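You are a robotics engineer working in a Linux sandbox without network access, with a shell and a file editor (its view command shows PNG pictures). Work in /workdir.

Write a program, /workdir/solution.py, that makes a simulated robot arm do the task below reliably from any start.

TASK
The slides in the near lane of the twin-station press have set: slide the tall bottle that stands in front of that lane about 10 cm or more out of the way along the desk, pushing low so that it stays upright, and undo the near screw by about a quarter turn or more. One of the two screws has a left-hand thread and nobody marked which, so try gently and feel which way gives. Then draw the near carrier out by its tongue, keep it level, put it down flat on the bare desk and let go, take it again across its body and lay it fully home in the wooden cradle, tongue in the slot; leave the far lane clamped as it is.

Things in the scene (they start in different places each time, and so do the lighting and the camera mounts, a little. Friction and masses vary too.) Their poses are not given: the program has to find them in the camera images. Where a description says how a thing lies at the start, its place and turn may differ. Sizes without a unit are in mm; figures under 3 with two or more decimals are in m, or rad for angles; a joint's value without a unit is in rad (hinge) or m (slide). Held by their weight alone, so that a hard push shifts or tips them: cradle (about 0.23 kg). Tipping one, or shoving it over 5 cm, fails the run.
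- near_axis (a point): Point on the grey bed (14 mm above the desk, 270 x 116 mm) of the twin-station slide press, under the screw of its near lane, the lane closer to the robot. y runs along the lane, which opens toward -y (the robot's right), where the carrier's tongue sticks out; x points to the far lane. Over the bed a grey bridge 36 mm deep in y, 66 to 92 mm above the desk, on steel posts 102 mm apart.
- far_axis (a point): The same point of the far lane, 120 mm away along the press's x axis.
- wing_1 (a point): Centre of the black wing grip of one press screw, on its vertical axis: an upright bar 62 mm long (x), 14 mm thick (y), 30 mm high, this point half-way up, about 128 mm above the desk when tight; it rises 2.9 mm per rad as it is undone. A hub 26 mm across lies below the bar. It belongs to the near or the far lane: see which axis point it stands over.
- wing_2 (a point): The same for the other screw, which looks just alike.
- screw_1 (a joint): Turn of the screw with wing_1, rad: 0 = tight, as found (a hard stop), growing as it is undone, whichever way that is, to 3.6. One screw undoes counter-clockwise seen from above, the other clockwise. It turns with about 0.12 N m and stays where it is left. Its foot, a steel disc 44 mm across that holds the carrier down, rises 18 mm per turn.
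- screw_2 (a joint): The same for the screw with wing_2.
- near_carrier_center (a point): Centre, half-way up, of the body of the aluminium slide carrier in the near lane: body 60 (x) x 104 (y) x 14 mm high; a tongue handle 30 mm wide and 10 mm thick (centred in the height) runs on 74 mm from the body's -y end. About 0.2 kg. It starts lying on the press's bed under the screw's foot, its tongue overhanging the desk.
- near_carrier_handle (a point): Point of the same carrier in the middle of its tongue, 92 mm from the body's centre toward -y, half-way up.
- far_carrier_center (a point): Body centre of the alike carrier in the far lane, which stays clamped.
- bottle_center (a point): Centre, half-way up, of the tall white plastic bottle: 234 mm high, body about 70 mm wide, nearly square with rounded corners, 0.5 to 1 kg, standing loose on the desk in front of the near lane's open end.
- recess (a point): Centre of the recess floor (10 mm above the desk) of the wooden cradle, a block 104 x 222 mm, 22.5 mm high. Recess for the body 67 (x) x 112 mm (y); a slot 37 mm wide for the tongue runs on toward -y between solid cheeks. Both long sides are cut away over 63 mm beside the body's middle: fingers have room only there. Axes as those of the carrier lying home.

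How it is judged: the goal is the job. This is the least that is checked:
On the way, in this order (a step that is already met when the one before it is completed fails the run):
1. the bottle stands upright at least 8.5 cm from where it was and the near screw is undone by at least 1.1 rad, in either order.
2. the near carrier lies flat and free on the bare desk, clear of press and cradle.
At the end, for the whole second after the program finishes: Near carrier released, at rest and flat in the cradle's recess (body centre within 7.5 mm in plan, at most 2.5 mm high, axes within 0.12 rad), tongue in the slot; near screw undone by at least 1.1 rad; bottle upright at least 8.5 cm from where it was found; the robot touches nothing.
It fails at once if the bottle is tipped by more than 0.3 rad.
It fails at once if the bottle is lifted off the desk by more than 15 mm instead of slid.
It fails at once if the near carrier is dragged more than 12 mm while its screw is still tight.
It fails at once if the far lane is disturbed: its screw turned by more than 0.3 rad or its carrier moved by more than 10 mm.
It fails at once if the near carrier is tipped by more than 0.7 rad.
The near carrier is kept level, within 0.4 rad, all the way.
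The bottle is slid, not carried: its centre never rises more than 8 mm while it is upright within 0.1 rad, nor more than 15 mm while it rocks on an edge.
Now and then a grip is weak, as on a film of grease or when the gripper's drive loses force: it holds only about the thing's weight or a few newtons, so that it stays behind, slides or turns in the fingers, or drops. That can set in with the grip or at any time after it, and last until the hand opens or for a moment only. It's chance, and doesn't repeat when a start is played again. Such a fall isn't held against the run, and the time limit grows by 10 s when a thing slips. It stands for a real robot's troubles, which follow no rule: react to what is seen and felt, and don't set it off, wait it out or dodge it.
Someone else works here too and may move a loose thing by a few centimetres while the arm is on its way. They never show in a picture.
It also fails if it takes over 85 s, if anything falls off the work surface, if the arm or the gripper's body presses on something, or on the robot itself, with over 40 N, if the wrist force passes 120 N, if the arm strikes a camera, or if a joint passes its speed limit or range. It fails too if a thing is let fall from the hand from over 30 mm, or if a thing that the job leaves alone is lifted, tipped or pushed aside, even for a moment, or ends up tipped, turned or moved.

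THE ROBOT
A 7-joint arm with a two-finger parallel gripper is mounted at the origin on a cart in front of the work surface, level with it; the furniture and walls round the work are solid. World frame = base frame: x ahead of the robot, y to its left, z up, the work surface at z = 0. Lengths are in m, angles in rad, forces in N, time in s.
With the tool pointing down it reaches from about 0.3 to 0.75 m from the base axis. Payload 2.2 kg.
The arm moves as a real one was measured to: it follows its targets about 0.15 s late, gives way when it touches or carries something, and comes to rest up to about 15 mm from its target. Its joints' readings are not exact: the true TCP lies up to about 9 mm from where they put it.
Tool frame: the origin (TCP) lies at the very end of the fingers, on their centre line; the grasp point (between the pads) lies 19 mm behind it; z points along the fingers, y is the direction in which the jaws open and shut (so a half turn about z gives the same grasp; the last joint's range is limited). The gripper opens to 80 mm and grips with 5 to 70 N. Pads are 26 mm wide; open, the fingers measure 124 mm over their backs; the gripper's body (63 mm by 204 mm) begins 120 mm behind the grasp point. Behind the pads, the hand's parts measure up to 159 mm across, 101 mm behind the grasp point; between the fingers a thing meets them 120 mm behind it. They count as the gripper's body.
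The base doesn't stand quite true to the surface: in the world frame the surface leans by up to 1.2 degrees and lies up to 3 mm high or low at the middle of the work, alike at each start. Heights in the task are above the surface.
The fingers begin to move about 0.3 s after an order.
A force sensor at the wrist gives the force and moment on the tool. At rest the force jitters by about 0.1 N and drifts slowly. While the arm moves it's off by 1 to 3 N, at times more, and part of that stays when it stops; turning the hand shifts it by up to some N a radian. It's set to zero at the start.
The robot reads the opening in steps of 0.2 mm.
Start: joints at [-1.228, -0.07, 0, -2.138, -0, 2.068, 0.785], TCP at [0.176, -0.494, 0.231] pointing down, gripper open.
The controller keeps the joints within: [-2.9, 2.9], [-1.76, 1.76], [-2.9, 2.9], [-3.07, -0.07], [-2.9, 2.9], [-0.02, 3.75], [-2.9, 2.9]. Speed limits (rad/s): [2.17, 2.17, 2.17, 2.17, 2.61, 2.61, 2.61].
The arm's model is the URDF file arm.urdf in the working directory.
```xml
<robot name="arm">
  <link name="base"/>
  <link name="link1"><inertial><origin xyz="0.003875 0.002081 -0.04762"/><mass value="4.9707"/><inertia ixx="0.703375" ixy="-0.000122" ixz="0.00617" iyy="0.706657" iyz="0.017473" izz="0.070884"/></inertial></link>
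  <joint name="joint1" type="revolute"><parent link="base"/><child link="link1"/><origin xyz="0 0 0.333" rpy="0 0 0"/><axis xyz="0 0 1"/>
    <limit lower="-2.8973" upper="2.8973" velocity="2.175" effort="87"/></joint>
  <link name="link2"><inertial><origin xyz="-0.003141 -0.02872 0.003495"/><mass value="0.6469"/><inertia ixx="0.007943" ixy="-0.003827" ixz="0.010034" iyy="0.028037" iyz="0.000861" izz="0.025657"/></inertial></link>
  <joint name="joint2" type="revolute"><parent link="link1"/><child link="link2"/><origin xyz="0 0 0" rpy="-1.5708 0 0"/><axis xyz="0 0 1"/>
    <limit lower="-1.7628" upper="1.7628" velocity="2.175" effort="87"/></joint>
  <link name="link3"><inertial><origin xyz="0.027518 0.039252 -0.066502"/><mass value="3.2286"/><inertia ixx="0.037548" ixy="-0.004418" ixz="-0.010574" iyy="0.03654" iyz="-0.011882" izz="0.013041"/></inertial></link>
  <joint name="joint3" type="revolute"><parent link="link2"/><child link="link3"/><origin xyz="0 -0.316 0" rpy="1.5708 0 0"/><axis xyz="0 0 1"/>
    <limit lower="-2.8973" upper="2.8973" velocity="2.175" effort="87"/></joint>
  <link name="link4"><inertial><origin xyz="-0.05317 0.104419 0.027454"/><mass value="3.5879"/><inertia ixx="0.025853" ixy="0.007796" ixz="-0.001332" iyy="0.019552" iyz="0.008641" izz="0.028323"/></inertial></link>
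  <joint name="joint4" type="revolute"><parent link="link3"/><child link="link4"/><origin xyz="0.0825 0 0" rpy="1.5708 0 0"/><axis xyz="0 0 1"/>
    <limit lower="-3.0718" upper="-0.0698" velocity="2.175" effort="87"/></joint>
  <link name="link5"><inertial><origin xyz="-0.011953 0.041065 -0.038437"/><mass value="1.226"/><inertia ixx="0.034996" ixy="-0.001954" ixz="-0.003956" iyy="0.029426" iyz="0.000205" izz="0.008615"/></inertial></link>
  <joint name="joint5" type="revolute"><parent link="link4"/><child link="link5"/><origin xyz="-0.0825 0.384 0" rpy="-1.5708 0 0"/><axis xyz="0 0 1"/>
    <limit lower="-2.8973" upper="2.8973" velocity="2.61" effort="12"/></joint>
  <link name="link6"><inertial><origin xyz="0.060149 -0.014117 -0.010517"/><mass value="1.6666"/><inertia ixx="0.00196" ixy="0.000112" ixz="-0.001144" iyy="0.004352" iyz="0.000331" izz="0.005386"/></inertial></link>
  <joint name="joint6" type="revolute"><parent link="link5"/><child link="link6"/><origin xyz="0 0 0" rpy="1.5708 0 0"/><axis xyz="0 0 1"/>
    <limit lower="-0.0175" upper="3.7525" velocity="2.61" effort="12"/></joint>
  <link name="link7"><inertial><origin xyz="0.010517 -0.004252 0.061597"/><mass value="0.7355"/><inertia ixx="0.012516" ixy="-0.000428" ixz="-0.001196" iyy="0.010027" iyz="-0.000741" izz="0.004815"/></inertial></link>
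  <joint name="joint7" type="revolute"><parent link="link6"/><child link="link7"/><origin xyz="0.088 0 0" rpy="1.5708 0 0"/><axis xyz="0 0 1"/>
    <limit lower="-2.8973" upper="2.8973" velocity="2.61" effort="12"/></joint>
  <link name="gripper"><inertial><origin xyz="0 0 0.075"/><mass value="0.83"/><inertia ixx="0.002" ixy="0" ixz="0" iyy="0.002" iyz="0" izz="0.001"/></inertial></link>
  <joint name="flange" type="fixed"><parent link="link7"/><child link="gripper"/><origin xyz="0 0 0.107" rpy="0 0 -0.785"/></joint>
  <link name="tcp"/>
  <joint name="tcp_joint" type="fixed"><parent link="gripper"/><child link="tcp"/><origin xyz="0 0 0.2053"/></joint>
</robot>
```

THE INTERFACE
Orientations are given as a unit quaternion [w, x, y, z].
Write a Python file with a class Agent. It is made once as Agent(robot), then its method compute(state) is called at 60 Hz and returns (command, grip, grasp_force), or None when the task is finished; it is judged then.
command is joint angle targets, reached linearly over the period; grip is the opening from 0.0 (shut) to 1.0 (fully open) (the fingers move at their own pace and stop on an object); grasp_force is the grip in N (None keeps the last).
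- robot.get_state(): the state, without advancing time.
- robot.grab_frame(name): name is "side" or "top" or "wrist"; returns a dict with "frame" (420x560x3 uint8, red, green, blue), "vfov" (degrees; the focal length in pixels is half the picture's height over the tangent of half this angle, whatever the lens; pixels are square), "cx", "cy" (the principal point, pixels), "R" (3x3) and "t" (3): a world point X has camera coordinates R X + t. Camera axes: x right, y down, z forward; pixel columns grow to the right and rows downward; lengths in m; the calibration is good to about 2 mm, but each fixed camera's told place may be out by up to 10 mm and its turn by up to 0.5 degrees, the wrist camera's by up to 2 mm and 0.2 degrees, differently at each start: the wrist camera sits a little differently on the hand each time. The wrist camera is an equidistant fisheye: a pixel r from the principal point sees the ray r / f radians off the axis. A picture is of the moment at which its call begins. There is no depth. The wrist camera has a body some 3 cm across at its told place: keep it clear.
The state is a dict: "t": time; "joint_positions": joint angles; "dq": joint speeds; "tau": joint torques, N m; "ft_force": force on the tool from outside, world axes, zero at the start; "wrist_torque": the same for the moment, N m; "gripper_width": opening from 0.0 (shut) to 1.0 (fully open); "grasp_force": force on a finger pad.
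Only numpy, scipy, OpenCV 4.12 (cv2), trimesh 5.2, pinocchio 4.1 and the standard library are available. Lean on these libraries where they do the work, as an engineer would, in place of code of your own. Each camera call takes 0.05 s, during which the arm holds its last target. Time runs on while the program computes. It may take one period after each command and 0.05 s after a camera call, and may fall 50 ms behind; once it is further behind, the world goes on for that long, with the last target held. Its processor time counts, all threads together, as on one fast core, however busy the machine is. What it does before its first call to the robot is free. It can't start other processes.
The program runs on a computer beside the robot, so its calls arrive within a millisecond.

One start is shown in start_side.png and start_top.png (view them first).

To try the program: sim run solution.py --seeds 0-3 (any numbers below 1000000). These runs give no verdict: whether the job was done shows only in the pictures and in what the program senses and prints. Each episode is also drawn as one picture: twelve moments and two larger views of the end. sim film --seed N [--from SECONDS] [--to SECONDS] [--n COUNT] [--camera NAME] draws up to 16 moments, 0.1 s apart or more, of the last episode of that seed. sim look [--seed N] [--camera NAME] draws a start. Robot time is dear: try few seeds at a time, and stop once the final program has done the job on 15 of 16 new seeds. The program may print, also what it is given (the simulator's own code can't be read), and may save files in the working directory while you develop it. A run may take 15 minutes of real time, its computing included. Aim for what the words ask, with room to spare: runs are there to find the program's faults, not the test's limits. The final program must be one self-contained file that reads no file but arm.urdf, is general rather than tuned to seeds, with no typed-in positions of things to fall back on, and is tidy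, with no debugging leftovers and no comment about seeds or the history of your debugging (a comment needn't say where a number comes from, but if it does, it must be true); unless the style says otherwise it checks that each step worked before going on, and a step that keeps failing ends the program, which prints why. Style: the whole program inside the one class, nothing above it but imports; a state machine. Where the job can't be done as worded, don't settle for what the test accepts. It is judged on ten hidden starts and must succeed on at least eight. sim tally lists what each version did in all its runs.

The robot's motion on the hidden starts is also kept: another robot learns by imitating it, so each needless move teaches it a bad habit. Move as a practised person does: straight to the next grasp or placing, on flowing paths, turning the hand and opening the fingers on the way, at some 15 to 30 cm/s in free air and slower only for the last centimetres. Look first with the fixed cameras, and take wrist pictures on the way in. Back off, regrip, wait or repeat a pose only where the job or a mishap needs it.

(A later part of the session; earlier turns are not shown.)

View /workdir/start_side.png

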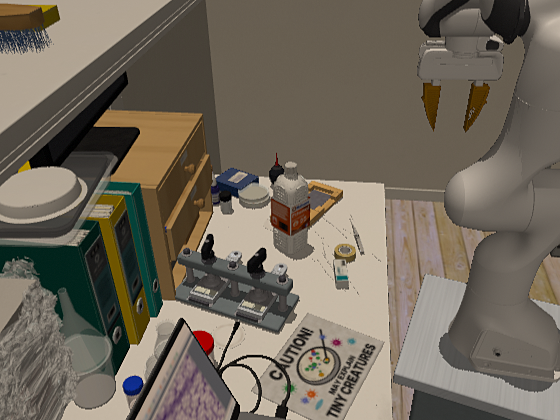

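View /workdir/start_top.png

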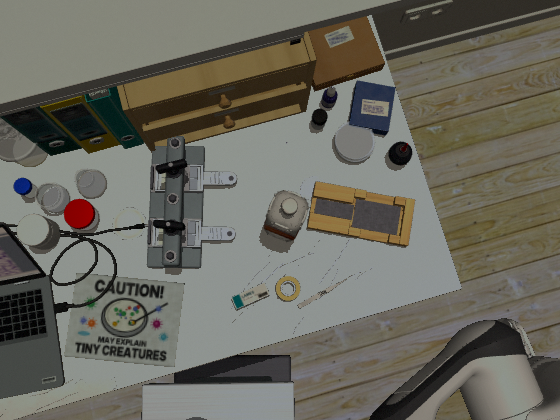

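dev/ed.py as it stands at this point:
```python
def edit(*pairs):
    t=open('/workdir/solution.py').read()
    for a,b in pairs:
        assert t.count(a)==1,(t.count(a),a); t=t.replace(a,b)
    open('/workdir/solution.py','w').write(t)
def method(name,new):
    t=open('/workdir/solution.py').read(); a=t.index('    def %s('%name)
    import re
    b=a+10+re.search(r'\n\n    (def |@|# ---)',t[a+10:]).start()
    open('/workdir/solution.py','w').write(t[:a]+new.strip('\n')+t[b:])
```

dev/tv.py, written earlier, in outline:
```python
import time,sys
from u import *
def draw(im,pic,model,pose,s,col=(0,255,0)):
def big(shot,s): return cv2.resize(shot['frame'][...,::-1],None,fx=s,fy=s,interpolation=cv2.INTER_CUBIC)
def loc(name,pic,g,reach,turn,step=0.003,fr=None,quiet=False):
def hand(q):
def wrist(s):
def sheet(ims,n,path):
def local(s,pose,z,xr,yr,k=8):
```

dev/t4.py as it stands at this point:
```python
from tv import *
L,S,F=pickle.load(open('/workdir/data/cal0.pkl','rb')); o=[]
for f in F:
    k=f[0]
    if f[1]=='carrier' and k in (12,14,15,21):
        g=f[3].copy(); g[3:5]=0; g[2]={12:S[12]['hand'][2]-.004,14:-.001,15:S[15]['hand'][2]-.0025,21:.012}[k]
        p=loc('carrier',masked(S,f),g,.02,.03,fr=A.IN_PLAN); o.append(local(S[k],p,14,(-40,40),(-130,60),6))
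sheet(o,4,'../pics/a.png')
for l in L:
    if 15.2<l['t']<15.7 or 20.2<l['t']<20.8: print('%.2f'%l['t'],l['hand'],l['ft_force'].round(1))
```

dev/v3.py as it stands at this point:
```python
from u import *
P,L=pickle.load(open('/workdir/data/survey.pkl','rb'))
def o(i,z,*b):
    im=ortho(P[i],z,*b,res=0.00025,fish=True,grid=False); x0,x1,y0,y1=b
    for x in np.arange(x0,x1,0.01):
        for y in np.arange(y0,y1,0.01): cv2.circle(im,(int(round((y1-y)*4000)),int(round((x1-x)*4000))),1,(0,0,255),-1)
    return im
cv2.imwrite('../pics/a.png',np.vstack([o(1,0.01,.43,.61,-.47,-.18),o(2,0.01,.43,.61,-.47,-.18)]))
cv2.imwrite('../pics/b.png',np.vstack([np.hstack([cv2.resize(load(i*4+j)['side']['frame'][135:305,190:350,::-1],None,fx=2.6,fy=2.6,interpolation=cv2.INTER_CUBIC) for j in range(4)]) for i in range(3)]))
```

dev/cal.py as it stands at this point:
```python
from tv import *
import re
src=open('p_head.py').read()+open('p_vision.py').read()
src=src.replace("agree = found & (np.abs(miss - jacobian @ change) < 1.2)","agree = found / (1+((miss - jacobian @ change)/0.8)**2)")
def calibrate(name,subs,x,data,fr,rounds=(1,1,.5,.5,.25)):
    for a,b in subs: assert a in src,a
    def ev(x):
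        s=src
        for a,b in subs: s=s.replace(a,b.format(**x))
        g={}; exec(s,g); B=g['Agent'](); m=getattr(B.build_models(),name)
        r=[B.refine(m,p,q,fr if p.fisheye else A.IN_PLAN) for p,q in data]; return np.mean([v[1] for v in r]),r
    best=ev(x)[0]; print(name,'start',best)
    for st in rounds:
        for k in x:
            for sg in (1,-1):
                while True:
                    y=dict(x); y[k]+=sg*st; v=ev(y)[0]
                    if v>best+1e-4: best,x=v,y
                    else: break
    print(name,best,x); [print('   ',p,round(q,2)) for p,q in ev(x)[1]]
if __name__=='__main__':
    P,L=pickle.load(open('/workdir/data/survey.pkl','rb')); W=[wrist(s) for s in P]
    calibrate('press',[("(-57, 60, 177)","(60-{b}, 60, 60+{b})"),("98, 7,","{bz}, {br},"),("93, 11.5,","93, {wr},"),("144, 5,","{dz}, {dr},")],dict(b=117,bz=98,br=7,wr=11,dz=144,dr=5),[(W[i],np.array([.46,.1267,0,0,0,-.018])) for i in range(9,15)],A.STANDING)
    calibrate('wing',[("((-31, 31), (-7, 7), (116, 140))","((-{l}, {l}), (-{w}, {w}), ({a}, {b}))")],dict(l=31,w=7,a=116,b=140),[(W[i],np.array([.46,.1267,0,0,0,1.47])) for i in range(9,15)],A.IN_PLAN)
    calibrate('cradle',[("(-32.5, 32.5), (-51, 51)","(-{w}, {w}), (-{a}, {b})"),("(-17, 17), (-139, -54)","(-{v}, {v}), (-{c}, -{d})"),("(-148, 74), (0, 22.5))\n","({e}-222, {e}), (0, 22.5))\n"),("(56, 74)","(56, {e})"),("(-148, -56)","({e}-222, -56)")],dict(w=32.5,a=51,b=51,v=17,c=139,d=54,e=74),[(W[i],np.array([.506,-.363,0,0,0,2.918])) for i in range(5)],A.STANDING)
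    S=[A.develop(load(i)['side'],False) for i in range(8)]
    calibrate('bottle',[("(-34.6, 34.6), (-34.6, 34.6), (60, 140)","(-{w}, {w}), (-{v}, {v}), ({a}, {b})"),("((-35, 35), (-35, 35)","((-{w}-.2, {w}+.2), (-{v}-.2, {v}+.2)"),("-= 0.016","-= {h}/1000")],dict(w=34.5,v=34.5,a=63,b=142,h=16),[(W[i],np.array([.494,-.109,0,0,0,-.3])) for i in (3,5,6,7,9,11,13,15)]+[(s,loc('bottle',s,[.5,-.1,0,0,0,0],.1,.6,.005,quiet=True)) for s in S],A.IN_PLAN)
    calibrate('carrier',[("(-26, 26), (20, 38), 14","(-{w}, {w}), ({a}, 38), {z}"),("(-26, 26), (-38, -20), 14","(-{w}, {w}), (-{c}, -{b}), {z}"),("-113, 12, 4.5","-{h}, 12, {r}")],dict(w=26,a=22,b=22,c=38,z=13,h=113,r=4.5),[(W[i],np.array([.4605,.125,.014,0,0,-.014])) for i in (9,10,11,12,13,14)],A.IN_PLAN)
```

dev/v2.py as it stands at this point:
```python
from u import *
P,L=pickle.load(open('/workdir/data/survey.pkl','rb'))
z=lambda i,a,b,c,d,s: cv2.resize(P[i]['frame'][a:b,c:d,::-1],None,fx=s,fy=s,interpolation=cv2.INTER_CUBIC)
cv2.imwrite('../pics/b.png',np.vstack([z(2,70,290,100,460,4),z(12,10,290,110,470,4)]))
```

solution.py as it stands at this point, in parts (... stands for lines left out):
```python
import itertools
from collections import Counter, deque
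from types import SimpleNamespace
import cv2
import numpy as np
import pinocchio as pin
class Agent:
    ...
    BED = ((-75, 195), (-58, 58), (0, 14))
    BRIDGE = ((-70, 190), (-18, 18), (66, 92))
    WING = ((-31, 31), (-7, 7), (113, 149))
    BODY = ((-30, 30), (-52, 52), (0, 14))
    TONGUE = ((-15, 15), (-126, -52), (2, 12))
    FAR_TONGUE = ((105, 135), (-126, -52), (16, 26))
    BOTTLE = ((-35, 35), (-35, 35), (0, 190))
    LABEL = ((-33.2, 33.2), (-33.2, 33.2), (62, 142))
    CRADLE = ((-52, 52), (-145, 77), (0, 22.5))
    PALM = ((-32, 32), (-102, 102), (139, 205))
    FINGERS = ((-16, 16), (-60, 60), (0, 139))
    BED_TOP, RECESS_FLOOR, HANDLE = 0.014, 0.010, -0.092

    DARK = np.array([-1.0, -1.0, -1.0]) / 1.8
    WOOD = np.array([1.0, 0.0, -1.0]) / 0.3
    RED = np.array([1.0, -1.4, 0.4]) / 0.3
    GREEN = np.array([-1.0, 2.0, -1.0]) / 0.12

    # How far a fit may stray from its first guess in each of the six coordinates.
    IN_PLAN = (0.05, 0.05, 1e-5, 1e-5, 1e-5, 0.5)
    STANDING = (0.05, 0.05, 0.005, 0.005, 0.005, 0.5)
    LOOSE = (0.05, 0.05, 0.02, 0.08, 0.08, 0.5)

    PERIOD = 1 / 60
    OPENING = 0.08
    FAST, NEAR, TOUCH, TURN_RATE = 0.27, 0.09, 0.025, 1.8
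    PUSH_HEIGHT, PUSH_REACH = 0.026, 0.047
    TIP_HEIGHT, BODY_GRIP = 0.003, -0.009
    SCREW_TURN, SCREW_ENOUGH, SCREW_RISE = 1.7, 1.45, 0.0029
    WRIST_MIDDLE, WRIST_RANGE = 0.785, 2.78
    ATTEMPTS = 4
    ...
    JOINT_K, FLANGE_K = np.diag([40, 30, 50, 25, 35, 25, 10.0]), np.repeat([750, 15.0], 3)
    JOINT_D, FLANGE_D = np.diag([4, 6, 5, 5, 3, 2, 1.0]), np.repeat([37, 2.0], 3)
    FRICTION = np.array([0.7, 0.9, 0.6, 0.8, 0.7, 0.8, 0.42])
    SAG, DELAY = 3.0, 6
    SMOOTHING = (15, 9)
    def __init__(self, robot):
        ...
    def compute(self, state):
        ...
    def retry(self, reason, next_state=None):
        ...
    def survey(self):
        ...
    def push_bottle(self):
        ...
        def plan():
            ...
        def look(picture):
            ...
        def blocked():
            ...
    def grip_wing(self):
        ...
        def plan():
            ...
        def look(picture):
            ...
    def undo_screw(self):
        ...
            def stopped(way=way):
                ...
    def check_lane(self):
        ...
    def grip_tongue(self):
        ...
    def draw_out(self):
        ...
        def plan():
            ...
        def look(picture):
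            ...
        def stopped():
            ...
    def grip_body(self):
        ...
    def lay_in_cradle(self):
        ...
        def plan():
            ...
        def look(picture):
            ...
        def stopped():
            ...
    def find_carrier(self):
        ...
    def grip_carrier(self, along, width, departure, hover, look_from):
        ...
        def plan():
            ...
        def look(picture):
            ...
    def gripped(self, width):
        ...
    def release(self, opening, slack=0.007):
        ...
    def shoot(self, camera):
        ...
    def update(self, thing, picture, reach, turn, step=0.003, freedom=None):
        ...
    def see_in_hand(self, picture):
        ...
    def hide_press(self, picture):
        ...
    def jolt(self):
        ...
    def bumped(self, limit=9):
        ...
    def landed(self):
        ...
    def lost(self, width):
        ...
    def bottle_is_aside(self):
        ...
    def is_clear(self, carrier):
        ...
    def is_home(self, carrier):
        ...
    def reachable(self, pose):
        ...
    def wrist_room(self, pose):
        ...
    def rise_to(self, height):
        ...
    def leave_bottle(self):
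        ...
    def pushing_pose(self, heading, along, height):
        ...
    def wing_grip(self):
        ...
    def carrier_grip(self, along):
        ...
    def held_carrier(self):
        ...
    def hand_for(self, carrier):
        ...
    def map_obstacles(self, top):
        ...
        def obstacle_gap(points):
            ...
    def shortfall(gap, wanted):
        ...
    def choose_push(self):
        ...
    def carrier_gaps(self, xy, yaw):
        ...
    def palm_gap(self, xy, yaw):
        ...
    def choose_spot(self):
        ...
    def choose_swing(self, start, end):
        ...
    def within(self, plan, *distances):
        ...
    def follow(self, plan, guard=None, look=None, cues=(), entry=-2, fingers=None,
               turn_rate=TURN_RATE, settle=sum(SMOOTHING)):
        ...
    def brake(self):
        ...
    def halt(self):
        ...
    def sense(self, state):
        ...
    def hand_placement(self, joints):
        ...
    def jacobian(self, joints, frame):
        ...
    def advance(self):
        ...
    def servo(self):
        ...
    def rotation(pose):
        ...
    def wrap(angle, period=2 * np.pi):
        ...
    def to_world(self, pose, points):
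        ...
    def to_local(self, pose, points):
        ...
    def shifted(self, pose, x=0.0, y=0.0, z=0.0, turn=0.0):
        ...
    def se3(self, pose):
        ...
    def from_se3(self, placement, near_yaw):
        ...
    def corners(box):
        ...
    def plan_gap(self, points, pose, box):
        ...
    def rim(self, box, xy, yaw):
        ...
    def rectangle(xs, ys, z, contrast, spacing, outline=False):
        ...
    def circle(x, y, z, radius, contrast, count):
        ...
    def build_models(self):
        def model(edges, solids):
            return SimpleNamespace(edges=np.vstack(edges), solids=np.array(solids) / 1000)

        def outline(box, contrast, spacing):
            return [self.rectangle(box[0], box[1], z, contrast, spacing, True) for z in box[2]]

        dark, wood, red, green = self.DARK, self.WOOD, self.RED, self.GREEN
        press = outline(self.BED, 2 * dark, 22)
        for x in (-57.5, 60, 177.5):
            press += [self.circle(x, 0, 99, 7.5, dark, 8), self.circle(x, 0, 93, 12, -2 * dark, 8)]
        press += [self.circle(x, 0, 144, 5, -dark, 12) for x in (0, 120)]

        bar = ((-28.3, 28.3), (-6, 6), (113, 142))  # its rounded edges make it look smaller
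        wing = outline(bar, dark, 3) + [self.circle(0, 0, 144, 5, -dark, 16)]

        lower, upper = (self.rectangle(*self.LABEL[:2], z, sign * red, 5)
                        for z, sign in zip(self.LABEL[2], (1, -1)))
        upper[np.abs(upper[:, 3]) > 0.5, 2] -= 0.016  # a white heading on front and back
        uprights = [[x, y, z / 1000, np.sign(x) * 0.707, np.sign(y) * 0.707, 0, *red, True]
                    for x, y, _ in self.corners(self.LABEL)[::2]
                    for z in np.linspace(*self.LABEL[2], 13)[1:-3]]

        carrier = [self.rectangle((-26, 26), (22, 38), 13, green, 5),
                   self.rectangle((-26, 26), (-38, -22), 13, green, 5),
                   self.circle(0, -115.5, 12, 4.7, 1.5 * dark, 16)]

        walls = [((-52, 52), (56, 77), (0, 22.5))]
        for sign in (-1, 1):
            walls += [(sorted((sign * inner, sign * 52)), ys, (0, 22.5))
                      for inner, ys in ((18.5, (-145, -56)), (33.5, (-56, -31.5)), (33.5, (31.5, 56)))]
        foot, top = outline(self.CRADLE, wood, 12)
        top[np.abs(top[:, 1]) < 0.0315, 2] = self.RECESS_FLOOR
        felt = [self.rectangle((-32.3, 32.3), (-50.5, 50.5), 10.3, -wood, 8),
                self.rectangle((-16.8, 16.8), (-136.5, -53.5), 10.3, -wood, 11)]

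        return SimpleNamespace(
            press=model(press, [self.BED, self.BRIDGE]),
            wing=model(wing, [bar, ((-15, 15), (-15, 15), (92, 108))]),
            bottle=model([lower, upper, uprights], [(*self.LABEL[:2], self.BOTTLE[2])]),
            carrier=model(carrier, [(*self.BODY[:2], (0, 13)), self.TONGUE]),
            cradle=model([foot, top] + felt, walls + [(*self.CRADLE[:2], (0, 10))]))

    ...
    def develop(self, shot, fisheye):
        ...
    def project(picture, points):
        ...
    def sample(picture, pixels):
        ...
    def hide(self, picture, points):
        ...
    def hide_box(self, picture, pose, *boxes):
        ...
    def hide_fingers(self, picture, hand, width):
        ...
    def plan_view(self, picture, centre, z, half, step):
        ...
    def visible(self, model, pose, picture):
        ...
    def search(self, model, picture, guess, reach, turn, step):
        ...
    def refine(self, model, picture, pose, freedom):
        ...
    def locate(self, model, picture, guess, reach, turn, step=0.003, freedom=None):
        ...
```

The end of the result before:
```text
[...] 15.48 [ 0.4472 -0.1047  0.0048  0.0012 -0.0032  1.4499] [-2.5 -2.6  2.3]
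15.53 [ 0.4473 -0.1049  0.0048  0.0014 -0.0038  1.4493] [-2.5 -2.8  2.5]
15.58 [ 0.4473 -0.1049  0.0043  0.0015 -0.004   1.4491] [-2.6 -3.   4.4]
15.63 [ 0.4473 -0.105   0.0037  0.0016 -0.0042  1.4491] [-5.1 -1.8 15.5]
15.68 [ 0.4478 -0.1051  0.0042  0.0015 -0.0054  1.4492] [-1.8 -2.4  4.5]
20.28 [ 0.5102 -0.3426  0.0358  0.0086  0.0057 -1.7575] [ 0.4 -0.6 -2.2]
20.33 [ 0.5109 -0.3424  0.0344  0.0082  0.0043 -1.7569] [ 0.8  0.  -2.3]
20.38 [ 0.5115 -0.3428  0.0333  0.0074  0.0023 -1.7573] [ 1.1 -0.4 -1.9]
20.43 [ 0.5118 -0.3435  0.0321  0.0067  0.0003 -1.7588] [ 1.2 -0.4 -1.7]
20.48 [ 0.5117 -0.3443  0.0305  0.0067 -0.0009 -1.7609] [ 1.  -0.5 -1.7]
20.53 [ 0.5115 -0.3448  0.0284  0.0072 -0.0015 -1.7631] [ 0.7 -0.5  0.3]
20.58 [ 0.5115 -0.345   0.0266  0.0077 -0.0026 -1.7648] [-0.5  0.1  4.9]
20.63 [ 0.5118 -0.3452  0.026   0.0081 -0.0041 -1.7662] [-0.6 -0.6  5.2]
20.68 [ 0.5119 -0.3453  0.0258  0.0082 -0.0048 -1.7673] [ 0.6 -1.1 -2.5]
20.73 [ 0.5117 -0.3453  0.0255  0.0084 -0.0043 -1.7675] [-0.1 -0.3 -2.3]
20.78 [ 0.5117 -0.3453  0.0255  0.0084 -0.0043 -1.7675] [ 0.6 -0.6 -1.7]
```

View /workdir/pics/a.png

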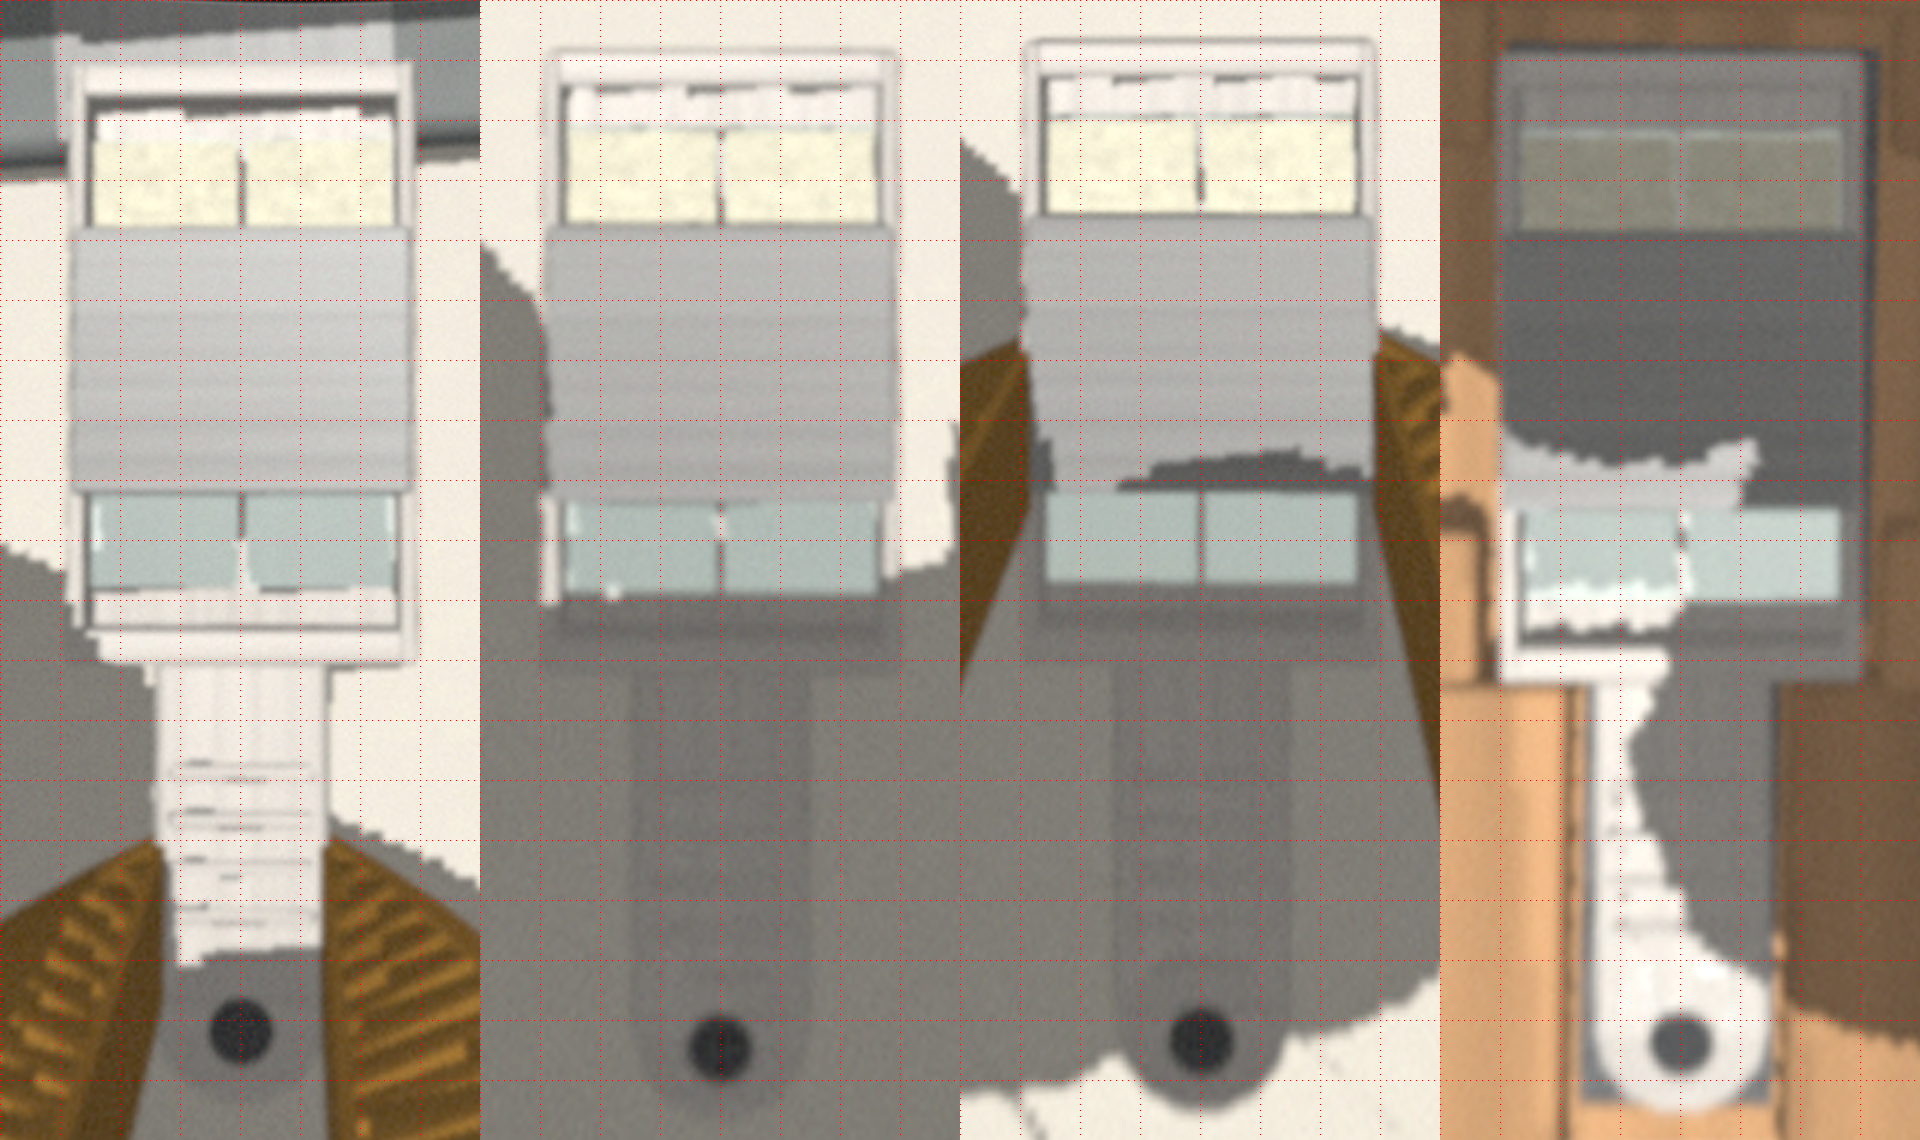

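```bash
cd /workdir/dev; sed -i "s|^src=open.*|src=open('/workdir/solution.py').read()|; s|B=g\['Agent'\]()|B=object.__new__(g['Agent'])|" cal.py; cat > cal2.py <<'E'
from cal import *
L,S,F=pickle.load(open('/workdir/data/cal0.pkl','rb')); D=[]
for f in F:
    k=f[0]
    if f[1]=='carrier' and k in (9,13,14,15,16,17,18,19,21,22,24,25):
        g=f[3].copy(); g[3:5]=0; h=S[k]['hand']
        if k==9: g[2]=.012
        elif k<15: g[2]=-.001; g[3]=-.006
        elif k<19: g[2]=h[2]-.0025; g[3:5]=h[3:5]
        else: g[2]=.012; g[3]=-.01
        p=masked(S,f); D.append((p,loc('carrier',p,g,.02,.03,fr=A.IN_PLAN,quiet=True)))
if __name__=='__main__':
  calibrate('carrier',[("(-26, 26), (22, 38), 13","(-{w}, {w}), ({a}, {c}), {z}"),("(-26, 26), (-38, -22), 13","(-{w}, {w}), (-{d}, -{a}), {z}"),("-115.5, 12, 4.7","-{h}, {hz}, {r}"),("(0, 13))","(0, {z}))")],dict(w=26,a=23,c=38.5,d=39,z=14,h=115,hz=12.5,r=5.2),D,A.IN_PLAN)
  o=[]
  for p,g in D[2:9:2]:
    x,y=np.meshgrid(np.arange(-40,40,.2),np.arange(60,-60,-.2)); v=A.sample(p,A.project(p,A.to_world(g,np.stack([x,y,x*0+14],-1)/1000)))
    o.append(np.nan_to_num(np.clip(v@A.GREEN*100+80,0,255)).astype(np.uint8))
  sheet(o,4,'../pics/a.png')
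E
OMP_NUM_THREADS=1 python cal2.py
```

View /workdir/pics/a.png

```text
carrier start 0.6358273120235123
carrier 0.7325040050131785 {'w': 26.25, 'a': 23, 'c': 39.75, 'd': 39, 'z': 13.75, 'h': 115, 'hz': 11.5, 'r': 5.2}
    [ 0.4595  0.1239  0.012   0.     -0.     -0.0105] 0.35
    [ 0.4596 -0.0122 -0.001  -0.006  -0.     -0.1217] 0.58
    [ 0.4601 -0.0116 -0.001  -0.006   0.     -0.1169] 0.8
    [ 0.4616 -0.0106  0.0134  0.003  -0.005  -0.1141] 0.77
    [ 0.4731 -0.2479  0.0442 -0.0016 -0.     -2.3801] 0.81
    [ 0.4957 -0.3205  0.0448  0.0007  0.0012 -3.0299] 0.83
    [ 0.5074 -0.3553  0.038   0.006   0.0039 -3.3261] 0.83
    [ 0.5094 -0.3562  0.012  -0.01   -0.     -3.3388] 0.76
    [ 0.51   -0.3556  0.012  -0.01   -0.     -3.3374] 0.74
    [ 0.51   -0.3555  0.012  -0.01   -0.     -3.3395] 0.74
    [ 0.51   -0.3556  0.012  -0.01   -0.     -3.3369] 0.76
    [ 0.4861 -0.3485  0.012  -0.01   -0.     -3.4141] 0.83
```

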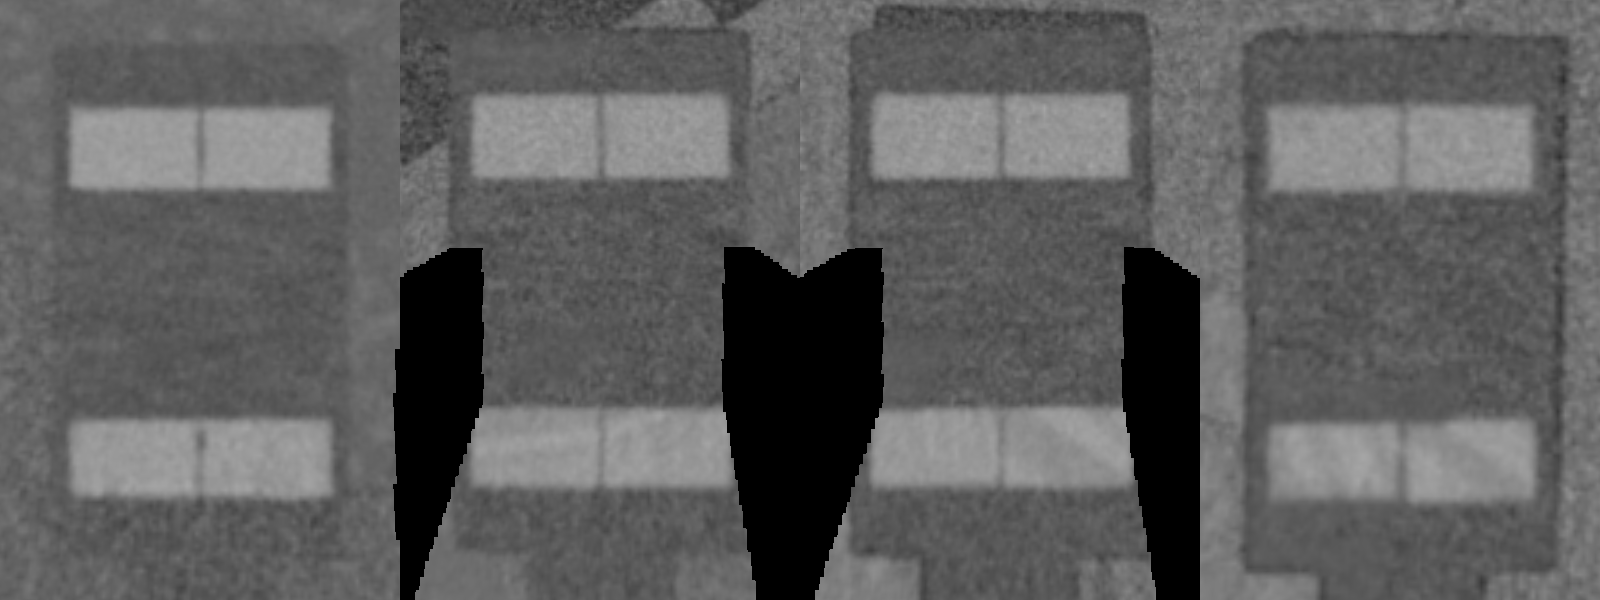

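```bash
cd /workdir/dev; python - <<'E'
from ed import *
edit(("(-26, 26), (22, 38), 13","(-26.3, 26.3), (23, 39.5), 14"),("(-26, 26), (-38, -22), 13","(-26.3, 26.3), (-39.2, -23), 14"),("-115.5, 12, 4.7","-115, 12, 5.2"),("[(*self.BODY[:2], (0, 13)), self.TONGUE]","[self.BODY, self.TONGUE]"),("-1.0]) / 0.12","-1.0]) / 0.07"))
E
cat > t5.py <<'E'
from tv import *
from types import SimpleNamespace as N
L,S,F=pickle.load(open('/workdir/data/cal0.pkl','rb')); P,_=pickle.load(open('/workdir/data/survey.pkl','rb'))
pics=[wrist(P[i]) for i in range(9,15)]
for k in (5,6,9,10): p=A.develop(S[k],True); A.hide_fingers(p,S[k]['hand'],S[k]['width']); pics.append(p)
g=np.array([.46,.1267,-.002,0,0,-.018]); e=M.press.edges
for p in pics:
    r=[A.refine(N(edges=e[s],solids=M.press.solids),p,g,(.05,.05,.02,1e-4,1e-4,.1))[0][:3] for s in (e[:,2]<.02,(e[:,2]>.02)&(e[:,2]<.12),e[:,2]>.12)]
    print(A.refine(M.press,p,g,A.LOOSE),*r)
for f in F:
    if f[1] in('carrier','cradle') and S[f[0]]['fisheye'] and f[0]<26 and f[4]>0:
        g=f[3].copy(); g[3:5]=0
        if f[0]>18 and f[1]=='carrier': g[2]=.012
        print(f[0],'hand z %.4f'%S[f[0]]['hand'][2],end=''); p=loc(f[1],masked(S,f),g,.02,.03,fr=A.LOOSE); print('                 level   ',loc(f[1],masked(S,f),g,.02,.03,fr=(.05,.05,.02,1e-4,1e-4,.1),quiet=True))
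for i in range(5): loc('cradle',wrist(P[i]),[.506,-.36,0,0,0,2.918],.02,.03,fr=A.LOOSE)
im=big(S[5],6); p=pics[6]; draw(im,p,M.press,A.refine(M.press,p,np.array([.46,.1267,-.002,0,0,-.018]),A.STANDING)[0],6); cv2.imwrite('../pics/a.png',im[480:1400,1080:2900])
E
OMP_NUM_THREADS=1 python t5.py
```

View /workdir/pics/a.png

```text
(array([ 0.461 ,  0.1266, -0.0018,  0.0061, -0.0086, -0.0192]), np.float64(0.7807017543859649)) [ 0.4618  0.1269 -0.005 ] [0.4602 0.1257 0.0012] [ 0.4598  0.1264 -0.0011]
(array([ 0.461 ,  0.1274, -0.0023,  0.0048, -0.0084, -0.0197]), np.float64(0.6046511627906976)) [ 0.4619  0.1272 -0.007 ] [0.4602 0.1268 0.0008] [ 0.4598  0.1272 -0.0015]
(array([ 0.4607,  0.1255, -0.003 ,  0.0002, -0.011 , -0.0182]), np.float64(0.7352941176470589)) [ 0.4614  0.1263 -0.0055] [ 0.4597  0.1246 -0.0003] [ 0.4592  0.1259 -0.0023]
(array([ 0.4586,  0.1262, -0.0017, -0.0014,  0.0007, -0.0138]), np.float64(0.5394736842105263)) [ 0.4607  0.1275 -0.0062] [ 0.4588  0.1262 -0.0014] [ 0.4575  0.1287 -0.0103]
(array([ 0.4616,  0.1255, -0.0025,  0.0059, -0.0105, -0.0202]), np.float64(0.8333333333333334)) [ 0.4617  0.1259 -0.005 ] [0.4604 0.1244 0.0007] [ 0.4601  0.1253 -0.0018]
(array([ 0.4631,  0.1281, -0.0031,  0.0034, -0.0174, -0.0241]), np.float64(0.7948717948717948)) [ 0.4633  0.129  -0.0061] [0.4608 0.1254 0.0016] [ 0.4607  0.1277 -0.0019]
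(array([ 0.4613,  0.1261, -0.0023,  0.0035, -0.0127, -0.0191]), np.float64(0.7745098039215687)) [ 0.4616  0.1266 -0.006 ] [0.46   0.1251 0.0005] [ 0.4596  0.1261 -0.0019]
(array([ 0.4605,  0.1274, -0.002 ,  0.0057, -0.0065, -0.02  ]), np.float64(0.6909090909090909)) [ 0.4617  0.1274 -0.0056] [0.46   0.1263 0.0005] [ 0.4596  0.1269 -0.0016]
(array([ 0.4595,  0.1265, -0.0019, -0.0017, -0.0035, -0.0136]), np.float64(0.53)) [ 0.4609  0.1278 -0.0055] [ 0.4592  0.1261 -0.0013] [ 0.4588  0.1275 -0.0015]
(array([ 0.4587,  0.1268, -0.002 ,  0.0039,  0.002 , -0.0083]), np.float64(0.5294117647058824)) [ 0.4605  0.1277 -0.0061] [ 0.4588  0.1262 -0.0012] [ 0.4581  0.1279 -0.0013]
9 hand z 0.0885  carrier  [ 0.4598  0.1244  0.006  -0.0245 -0.0122 -0.0121] q 1.00  2+3 ms
                 level    [ 0.4596  0.1245  0.0076 -0.      0.     -0.0115]
10 hand z 0.0597  carrier  [ 0.4595  0.1254  0.0098  0.0012 -0.0018 -0.0167] q 0.78  2+2 ms
                 level    [ 0.4595  0.1255  0.0097  0.      0.     -0.0166]
11 hand z 0.0179  carrier  [ 0.4595  0.0822  0.0087 -0.023   0.0011 -0.0061] q 0.98  3+2 ms
                 level    [ 0.4597  0.0827  0.0116 -0.     -0.     -0.0076]
12 hand z 0.0232  carrier  [ 0.4578  0.0273  0.0115 -0.044   0.0218 -0.0656] q 0.96  3+3 ms
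                 level    [ 0.4582  0.0278  0.0145 -0.      0.     -0.0672]
13 hand z 0.0377  carrier  [ 0.4592 -0.0127 -0.0055 -0.0326  0.0131 -0.1166] q 0.96  3+2 ms
                 level    [ 0.4594 -0.0123 -0.0029 -0.      0.     -0.1182]
14 hand z 0.0376  carrier  [ 0.46   -0.0121 -0.003  -0.0201 -0.0043 -0.1166] q 1.00  2+2 ms
                 level    [ 0.4601 -0.0114 -0.0009 -0.      0.     -0.1173]
15 hand z 0.0159  carrier  [ 0.4612 -0.0116  0.011  -0.0275  0.021  -0.115 ] q 0.94  2+3 ms
                 level    [ 0.4615 -0.0106  0.0133 -0.      0.     -0.1134]
16 hand z 0.0467  carrier  [ 0.4729 -0.2469  0.042   0.0258  0.0208 -2.3789] q 0.97  2+2 ms
                 level    [ 0.4734 -0.2482  0.0453  0.      0.     -2.3826]
16 hand z 0.0467  cradle   [ 0.5079 -0.3602  0.0044 -0.0159 -0.0206  2.922 ] q 0.97  6+5 ms
                 level    [ 0.5077 -0.3602  0.0044 -0.     -0.      2.9228]
17 hand z 0.0473  carrier  [ 0.4956 -0.3197  0.0428  0.0291  0.0118 -3.0277] q 0.96  3+2 ms
                 level    [ 0.4959 -0.321   0.046   0.      0.     -3.0263]
17 hand z 0.0473  cradle   [ 0.5079 -0.3593  0.0038 -0.0214 -0.0081  2.9208] q 0.98  5+5 ms
                 level    [ 0.5078 -0.3593  0.0037 -0.      0.      2.9211]
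18 hand z 0.0405  carrier  [ 0.5077 -0.3546  0.0362  0.0344 -0.0038 -3.3264] q 0.97  2+3 ms
                 level    [ 0.5073 -0.3558  0.0391  0.     -0.     -3.3281]
18 hand z 0.0405  cradle   [ 0.5078 -0.3592  0.0034 -0.0251 -0.0106  2.9215] q 0.78  5+5 ms
                 level    [ 0.5078 -0.359   0.002  -0.      0.      2.9239]
19 hand z 0.0786  carrier  [ 0.5092 -0.3576  0.0154 -0.0343 -0.0071 -3.3416] q 0.97  2+2 ms
                 level    [ 0.5094 -0.3563  0.0118 -0.      0.     -3.3405]
19 hand z 0.0786  cradle   [ 0.508  -0.3596  0.0031 -0.0254 -0.0051  2.9214] q 0.95  5+4 ms
                 level    [ 0.5082 -0.3592  0.0006 -0.      0.      2.9229]
20 hand z 0.0786  carrier  [ 0.509  -0.3574  0.0151 -0.0344 -0.0036 -3.3428] q 0.99  2+2 ms
                 level    [ 0.5094 -0.3561  0.0114 -0.      0.     -3.3408]
21 hand z 0.0693  carrier  [ 0.5098 -0.3563  0.0139 -0.0269 -0.0037 -3.3409] q 0.97  3+2 ms
                 level    [ 0.51   -0.3556  0.0113 -0.      0.     -3.3401]
22 hand z 0.0793  carrier  [ 0.5099 -0.3562  0.0139 -0.0299 -0.0018 -3.3417] q 0.97  2+2 ms
                 level    [ 0.5101 -0.3555  0.011  -0.      0.     -3.3421]
22 hand z 0.0793  cradle   [ 0.5089 -0.3588  0.0023 -0.0203 -0.0109  2.9235] q 0.93  6+5 ms
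                 level    [ 0.5089 -0.3588  0.001  -0.     -0.      2.924 ]
23 hand z 0.0792  carrier  [ 0.5099 -0.3563  0.0143 -0.0318 -0.0004 -3.3411] q 0.97  3+3 ms
                 level    [ 0.5103 -0.3555  0.0111 -0.      0.     -3.3396]
24 hand z 0.0664  carrier  [ 0.5098 -0.356   0.0131 -0.0227 -0.0057 -3.3414] q 0.99  2+3 ms
                 level    [ 0.51   -0.3555  0.0112 -0.      0.     -3.3403]
25 hand z 0.0790  carrier  [ 0.4861 -0.3493  0.0136 -0.03   -0.0132 -3.4148] q 1.00  3+3 ms
                 level    [ 0.4859 -0.3485  0.0112 -0.      0.     -3.416 ]
25 hand z 0.0790  cradle   [ 0.4885 -0.3531  0.0023 -0.0219 -0.0102  2.8665] q 0.95  6+5 ms
                 level    [ 0.4884 -0.3531  0.0007 -0.      0.      2.8669]
  cradle   [ 0.5079 -0.3604  0.0019 -0.0182 -0.0095  2.918 ] q 0.97  5+5 ms
  cradle   [ 0.5075 -0.3595  0.0034 -0.0251 -0.0089  2.9192] q 0.97  6+5 ms
  cradle   [ 0.5057 -0.3619  0.0034 -0.0176 -0.0133  2.9191] q 0.97  5+5 ms
  cradle   [ 0.5049 -0.365  -0.0006 -0.009  -0.021   2.9141] q 0.97  5+5 ms
  cradle   [ 0.5068 -0.3658  0.0007 -0.0283  0.0028  2.9153] q 0.97  6+5 ms
```

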